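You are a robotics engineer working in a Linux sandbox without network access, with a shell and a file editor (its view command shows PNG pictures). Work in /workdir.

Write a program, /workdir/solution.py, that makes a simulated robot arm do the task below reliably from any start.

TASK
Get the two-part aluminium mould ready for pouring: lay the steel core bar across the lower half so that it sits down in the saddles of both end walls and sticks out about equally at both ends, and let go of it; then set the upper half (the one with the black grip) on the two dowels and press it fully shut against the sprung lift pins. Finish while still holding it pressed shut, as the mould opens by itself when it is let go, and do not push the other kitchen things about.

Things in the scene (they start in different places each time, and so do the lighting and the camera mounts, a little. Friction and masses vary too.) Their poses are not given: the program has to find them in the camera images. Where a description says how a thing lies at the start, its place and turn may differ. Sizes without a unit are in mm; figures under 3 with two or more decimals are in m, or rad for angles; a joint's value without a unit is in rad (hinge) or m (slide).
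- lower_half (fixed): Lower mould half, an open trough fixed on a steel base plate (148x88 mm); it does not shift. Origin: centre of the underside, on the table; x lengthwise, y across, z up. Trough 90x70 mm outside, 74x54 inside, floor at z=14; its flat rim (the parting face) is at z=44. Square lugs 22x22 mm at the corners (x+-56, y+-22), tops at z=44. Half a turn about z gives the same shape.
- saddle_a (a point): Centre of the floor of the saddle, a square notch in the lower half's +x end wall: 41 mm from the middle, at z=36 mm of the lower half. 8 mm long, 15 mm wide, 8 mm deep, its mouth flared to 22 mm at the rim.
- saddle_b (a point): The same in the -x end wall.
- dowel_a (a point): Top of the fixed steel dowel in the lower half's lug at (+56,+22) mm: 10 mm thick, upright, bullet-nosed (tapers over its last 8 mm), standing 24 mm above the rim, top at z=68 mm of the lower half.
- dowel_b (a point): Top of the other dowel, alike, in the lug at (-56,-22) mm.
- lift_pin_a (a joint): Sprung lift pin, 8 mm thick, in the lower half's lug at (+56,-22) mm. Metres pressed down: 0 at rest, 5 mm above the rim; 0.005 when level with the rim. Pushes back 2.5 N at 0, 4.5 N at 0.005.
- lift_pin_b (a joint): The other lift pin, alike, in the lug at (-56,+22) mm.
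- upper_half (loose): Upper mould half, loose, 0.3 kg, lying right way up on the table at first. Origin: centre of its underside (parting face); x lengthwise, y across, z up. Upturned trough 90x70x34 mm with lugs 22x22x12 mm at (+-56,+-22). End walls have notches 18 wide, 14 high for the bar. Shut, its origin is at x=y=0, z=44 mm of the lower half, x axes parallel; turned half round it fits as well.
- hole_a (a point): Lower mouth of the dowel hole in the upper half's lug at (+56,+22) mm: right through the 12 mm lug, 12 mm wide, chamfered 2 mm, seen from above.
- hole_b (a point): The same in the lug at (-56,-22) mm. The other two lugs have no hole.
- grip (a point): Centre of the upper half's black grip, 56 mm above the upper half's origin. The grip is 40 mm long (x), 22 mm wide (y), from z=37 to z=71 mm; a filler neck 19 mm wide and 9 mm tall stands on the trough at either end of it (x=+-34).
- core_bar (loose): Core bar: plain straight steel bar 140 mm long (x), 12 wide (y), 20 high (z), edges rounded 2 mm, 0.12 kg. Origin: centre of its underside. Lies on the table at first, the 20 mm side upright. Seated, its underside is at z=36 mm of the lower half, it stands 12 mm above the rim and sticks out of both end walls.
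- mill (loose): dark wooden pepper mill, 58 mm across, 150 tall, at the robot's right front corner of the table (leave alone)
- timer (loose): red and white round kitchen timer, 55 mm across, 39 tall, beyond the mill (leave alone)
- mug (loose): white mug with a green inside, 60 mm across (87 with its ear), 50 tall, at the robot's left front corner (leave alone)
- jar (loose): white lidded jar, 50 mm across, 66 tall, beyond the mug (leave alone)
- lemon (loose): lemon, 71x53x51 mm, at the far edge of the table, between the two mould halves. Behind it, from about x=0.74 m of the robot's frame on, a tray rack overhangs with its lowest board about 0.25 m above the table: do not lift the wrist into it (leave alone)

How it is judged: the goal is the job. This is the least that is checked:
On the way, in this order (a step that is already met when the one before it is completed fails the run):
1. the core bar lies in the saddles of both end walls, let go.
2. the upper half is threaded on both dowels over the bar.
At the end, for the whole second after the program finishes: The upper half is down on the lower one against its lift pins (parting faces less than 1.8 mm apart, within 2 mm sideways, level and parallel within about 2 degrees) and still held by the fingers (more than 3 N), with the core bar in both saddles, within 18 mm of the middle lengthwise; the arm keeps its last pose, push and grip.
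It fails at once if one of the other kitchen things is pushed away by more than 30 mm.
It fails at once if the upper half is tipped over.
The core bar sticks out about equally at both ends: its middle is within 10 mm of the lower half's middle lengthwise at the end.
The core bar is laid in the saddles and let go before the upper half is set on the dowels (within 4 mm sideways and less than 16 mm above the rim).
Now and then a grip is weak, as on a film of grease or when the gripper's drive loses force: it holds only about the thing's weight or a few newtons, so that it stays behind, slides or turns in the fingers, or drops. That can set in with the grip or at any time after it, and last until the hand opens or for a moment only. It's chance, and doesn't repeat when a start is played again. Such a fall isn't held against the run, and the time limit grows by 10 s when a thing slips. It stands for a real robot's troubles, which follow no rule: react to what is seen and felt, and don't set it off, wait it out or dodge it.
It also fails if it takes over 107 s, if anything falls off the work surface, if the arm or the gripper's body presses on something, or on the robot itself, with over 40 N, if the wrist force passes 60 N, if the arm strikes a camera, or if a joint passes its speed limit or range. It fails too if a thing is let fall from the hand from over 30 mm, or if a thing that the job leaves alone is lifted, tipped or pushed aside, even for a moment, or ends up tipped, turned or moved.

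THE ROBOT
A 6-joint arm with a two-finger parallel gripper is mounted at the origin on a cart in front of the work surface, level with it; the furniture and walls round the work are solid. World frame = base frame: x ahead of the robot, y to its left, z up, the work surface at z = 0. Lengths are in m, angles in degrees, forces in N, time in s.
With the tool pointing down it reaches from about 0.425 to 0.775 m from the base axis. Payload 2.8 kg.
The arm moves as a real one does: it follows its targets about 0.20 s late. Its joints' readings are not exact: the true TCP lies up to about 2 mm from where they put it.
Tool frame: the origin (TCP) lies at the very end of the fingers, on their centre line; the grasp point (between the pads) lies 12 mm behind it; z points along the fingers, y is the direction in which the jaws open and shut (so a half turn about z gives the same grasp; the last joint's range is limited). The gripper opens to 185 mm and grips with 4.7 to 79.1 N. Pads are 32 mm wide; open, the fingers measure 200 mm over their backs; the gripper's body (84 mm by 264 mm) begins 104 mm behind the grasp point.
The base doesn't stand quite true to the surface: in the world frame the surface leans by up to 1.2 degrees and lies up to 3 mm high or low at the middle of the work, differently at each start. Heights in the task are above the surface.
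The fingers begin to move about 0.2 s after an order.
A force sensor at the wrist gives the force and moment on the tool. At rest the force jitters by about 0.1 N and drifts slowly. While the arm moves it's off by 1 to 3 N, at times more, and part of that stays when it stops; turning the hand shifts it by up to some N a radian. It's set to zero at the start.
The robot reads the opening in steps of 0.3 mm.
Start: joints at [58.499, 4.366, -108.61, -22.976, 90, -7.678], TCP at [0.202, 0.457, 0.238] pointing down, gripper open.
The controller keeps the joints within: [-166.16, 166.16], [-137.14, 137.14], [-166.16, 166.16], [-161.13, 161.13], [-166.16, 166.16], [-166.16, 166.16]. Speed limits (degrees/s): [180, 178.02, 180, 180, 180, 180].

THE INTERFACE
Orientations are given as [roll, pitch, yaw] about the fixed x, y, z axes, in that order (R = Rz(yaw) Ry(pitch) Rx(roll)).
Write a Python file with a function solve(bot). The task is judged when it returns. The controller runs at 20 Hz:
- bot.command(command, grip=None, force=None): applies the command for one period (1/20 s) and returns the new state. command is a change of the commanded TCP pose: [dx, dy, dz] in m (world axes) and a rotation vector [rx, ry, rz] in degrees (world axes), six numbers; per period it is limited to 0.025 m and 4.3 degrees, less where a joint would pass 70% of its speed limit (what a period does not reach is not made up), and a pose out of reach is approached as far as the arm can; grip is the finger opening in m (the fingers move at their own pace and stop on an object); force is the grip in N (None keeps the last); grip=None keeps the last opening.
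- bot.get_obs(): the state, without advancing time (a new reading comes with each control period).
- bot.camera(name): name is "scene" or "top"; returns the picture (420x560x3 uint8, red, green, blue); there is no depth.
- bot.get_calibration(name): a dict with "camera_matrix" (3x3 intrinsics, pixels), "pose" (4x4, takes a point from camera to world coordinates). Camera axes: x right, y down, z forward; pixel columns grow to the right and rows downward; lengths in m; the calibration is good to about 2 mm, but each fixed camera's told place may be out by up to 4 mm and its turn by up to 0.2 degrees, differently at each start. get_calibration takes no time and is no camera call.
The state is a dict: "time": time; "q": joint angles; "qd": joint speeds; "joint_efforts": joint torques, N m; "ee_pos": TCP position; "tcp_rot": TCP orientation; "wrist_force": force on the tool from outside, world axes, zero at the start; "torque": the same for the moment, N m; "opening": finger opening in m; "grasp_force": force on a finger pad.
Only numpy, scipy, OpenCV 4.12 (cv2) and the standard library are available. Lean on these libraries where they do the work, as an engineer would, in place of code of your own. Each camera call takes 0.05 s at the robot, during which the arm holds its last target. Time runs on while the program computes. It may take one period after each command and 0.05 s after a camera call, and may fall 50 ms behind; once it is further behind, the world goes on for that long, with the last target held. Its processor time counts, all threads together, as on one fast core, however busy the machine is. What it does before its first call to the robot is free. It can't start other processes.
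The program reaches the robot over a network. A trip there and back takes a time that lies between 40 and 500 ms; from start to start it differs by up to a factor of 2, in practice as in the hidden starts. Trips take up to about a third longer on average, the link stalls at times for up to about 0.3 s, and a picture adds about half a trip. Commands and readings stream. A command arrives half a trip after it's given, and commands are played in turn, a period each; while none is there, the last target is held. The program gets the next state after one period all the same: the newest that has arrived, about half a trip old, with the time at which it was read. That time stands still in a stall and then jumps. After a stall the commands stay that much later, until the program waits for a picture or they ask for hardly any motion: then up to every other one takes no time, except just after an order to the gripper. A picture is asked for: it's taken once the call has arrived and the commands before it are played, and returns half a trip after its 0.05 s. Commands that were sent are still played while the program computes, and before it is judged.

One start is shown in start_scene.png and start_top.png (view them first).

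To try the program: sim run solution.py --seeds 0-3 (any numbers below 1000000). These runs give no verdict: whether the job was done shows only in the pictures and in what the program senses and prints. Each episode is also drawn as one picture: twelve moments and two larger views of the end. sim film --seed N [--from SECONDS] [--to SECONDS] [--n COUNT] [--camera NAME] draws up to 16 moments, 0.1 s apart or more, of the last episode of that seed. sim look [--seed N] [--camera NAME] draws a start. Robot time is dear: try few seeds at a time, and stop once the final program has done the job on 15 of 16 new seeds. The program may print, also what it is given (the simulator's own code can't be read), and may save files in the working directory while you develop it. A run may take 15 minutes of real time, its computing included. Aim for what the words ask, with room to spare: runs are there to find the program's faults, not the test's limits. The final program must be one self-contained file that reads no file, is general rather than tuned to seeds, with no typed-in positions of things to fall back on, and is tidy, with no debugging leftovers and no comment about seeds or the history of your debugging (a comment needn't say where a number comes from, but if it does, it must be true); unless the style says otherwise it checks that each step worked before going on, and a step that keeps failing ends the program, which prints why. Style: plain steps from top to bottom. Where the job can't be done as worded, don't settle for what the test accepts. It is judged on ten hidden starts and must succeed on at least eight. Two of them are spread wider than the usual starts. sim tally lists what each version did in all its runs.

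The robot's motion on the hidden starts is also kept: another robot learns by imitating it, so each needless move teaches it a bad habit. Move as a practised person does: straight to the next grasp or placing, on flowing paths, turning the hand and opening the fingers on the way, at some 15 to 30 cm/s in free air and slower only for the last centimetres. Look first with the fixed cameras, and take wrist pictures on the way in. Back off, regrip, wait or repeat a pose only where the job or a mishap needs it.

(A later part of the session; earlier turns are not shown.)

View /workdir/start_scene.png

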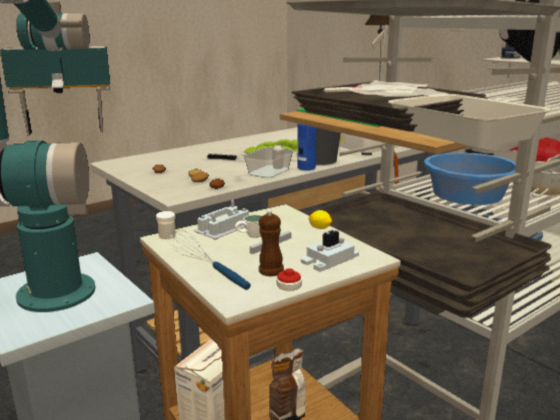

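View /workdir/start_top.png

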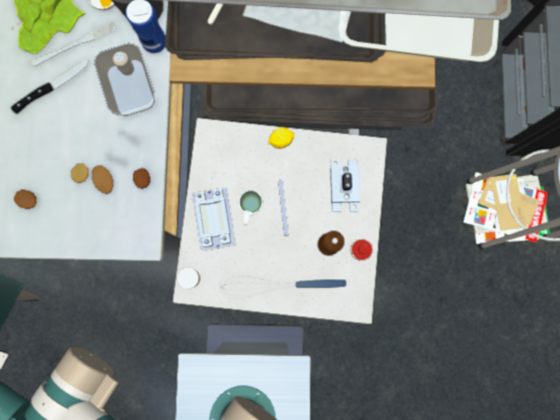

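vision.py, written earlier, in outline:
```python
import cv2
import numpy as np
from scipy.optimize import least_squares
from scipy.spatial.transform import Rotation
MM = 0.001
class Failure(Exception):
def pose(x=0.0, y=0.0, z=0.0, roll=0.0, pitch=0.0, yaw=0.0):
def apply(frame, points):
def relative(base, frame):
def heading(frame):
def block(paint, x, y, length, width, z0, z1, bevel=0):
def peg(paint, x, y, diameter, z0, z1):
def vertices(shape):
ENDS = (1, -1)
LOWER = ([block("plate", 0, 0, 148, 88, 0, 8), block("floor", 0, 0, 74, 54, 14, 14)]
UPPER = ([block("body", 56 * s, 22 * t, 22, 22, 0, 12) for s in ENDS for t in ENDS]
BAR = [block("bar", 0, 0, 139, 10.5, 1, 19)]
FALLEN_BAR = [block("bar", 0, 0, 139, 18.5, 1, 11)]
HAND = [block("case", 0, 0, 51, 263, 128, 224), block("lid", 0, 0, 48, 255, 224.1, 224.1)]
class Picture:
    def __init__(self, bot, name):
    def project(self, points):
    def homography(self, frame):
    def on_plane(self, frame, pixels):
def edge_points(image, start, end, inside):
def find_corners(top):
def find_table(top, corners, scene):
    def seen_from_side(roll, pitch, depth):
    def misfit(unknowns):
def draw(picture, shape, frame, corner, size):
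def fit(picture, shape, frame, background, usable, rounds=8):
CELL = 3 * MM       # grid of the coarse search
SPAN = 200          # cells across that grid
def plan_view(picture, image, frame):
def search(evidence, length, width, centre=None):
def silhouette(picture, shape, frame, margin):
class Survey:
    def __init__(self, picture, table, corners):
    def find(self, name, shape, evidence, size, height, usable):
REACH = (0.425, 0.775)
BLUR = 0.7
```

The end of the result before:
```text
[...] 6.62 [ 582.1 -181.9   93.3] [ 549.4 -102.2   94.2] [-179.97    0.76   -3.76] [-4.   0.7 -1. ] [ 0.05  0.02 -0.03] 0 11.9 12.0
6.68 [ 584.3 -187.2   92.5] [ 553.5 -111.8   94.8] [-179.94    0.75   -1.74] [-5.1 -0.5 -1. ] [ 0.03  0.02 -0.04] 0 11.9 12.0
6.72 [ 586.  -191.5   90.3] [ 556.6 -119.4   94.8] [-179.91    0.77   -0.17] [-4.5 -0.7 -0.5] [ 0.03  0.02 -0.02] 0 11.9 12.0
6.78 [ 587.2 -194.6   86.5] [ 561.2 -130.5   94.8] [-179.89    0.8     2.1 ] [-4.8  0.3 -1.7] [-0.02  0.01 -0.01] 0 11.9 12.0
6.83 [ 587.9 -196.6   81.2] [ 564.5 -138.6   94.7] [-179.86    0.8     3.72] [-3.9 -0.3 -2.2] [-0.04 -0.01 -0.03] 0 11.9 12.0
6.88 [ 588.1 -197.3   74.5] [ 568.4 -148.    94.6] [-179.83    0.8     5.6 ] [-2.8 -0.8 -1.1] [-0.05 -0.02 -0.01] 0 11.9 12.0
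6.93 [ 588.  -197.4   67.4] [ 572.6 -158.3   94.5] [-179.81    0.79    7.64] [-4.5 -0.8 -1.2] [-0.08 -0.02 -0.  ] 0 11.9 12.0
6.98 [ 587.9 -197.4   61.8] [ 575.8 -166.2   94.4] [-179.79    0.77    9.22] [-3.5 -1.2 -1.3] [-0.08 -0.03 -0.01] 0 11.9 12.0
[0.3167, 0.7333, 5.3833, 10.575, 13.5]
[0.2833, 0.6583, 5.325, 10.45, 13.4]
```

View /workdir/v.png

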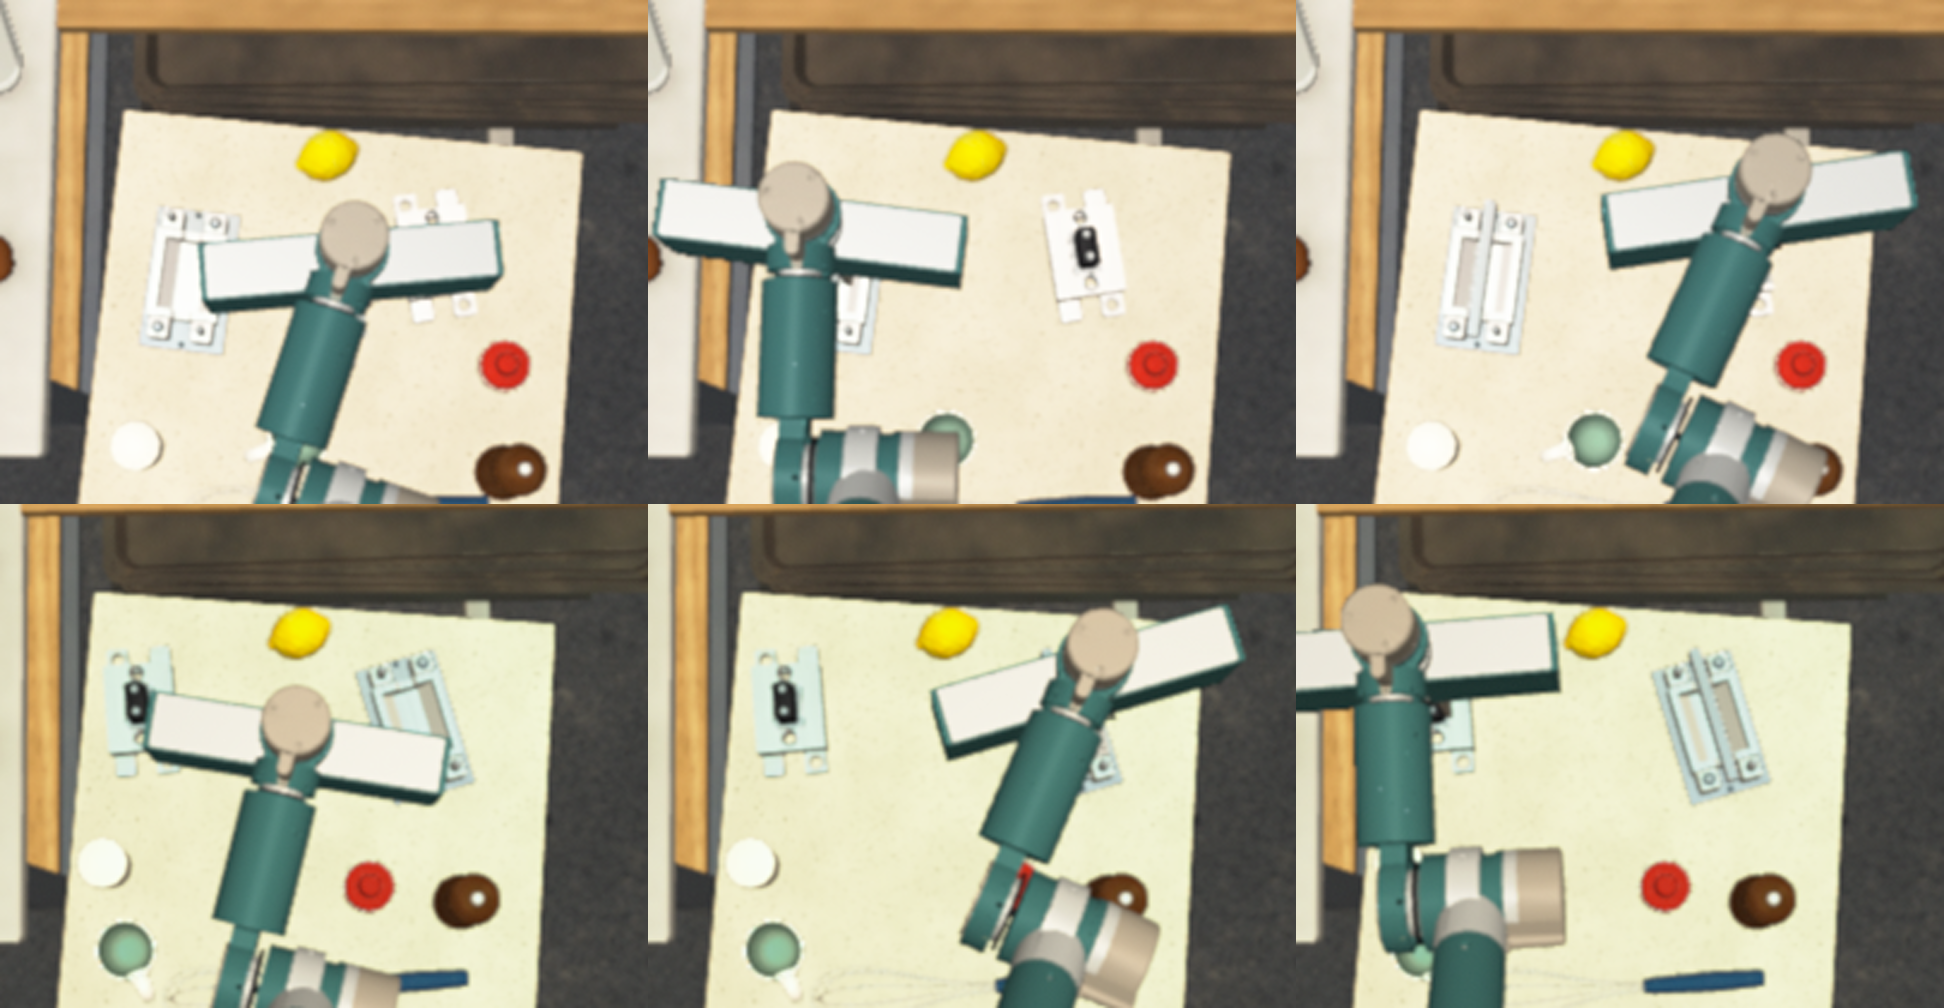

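```bash
cd /workdir; cat > k.py <<'E'
import pickle,numpy as np
from vision import *
A=[];B=[]
for s in (0,1):
  for c,g,f,o in pickle.load(open('logs/a%03d.pkl'%s,'rb'))[0]:
    q=np.radians(o['q']);R=pose(yaw=o['q'][0])[:3,:3];z=R.T@pose(0,0,0,*o['tcp_rot'])[:3,2];p=R.T@o['ee_pos']
    a,b,c=q[1],q[1]-q[2],q[1]-q[2]+q[3]
    A+= [[1,0,0,np.sin(a),np.sin(b),np.sin(c),z[0]],[0,1,0,0,0,0,z[1]],[0,0,1,np.cos(a),np.cos(b),np.cos(c),z[2]]];B+=list(p)
x,r,*_=np.linalg.lstsq(np.array(A),np.array(B),rcond=None);print(x.round(4),np.sqrt(r/len(B)))
E
python3 k.py
```

```text
[-0.      0.0668  0.2636  0.3639  0.2775  0.2123  0.2796] [1.15862013e-16]
```

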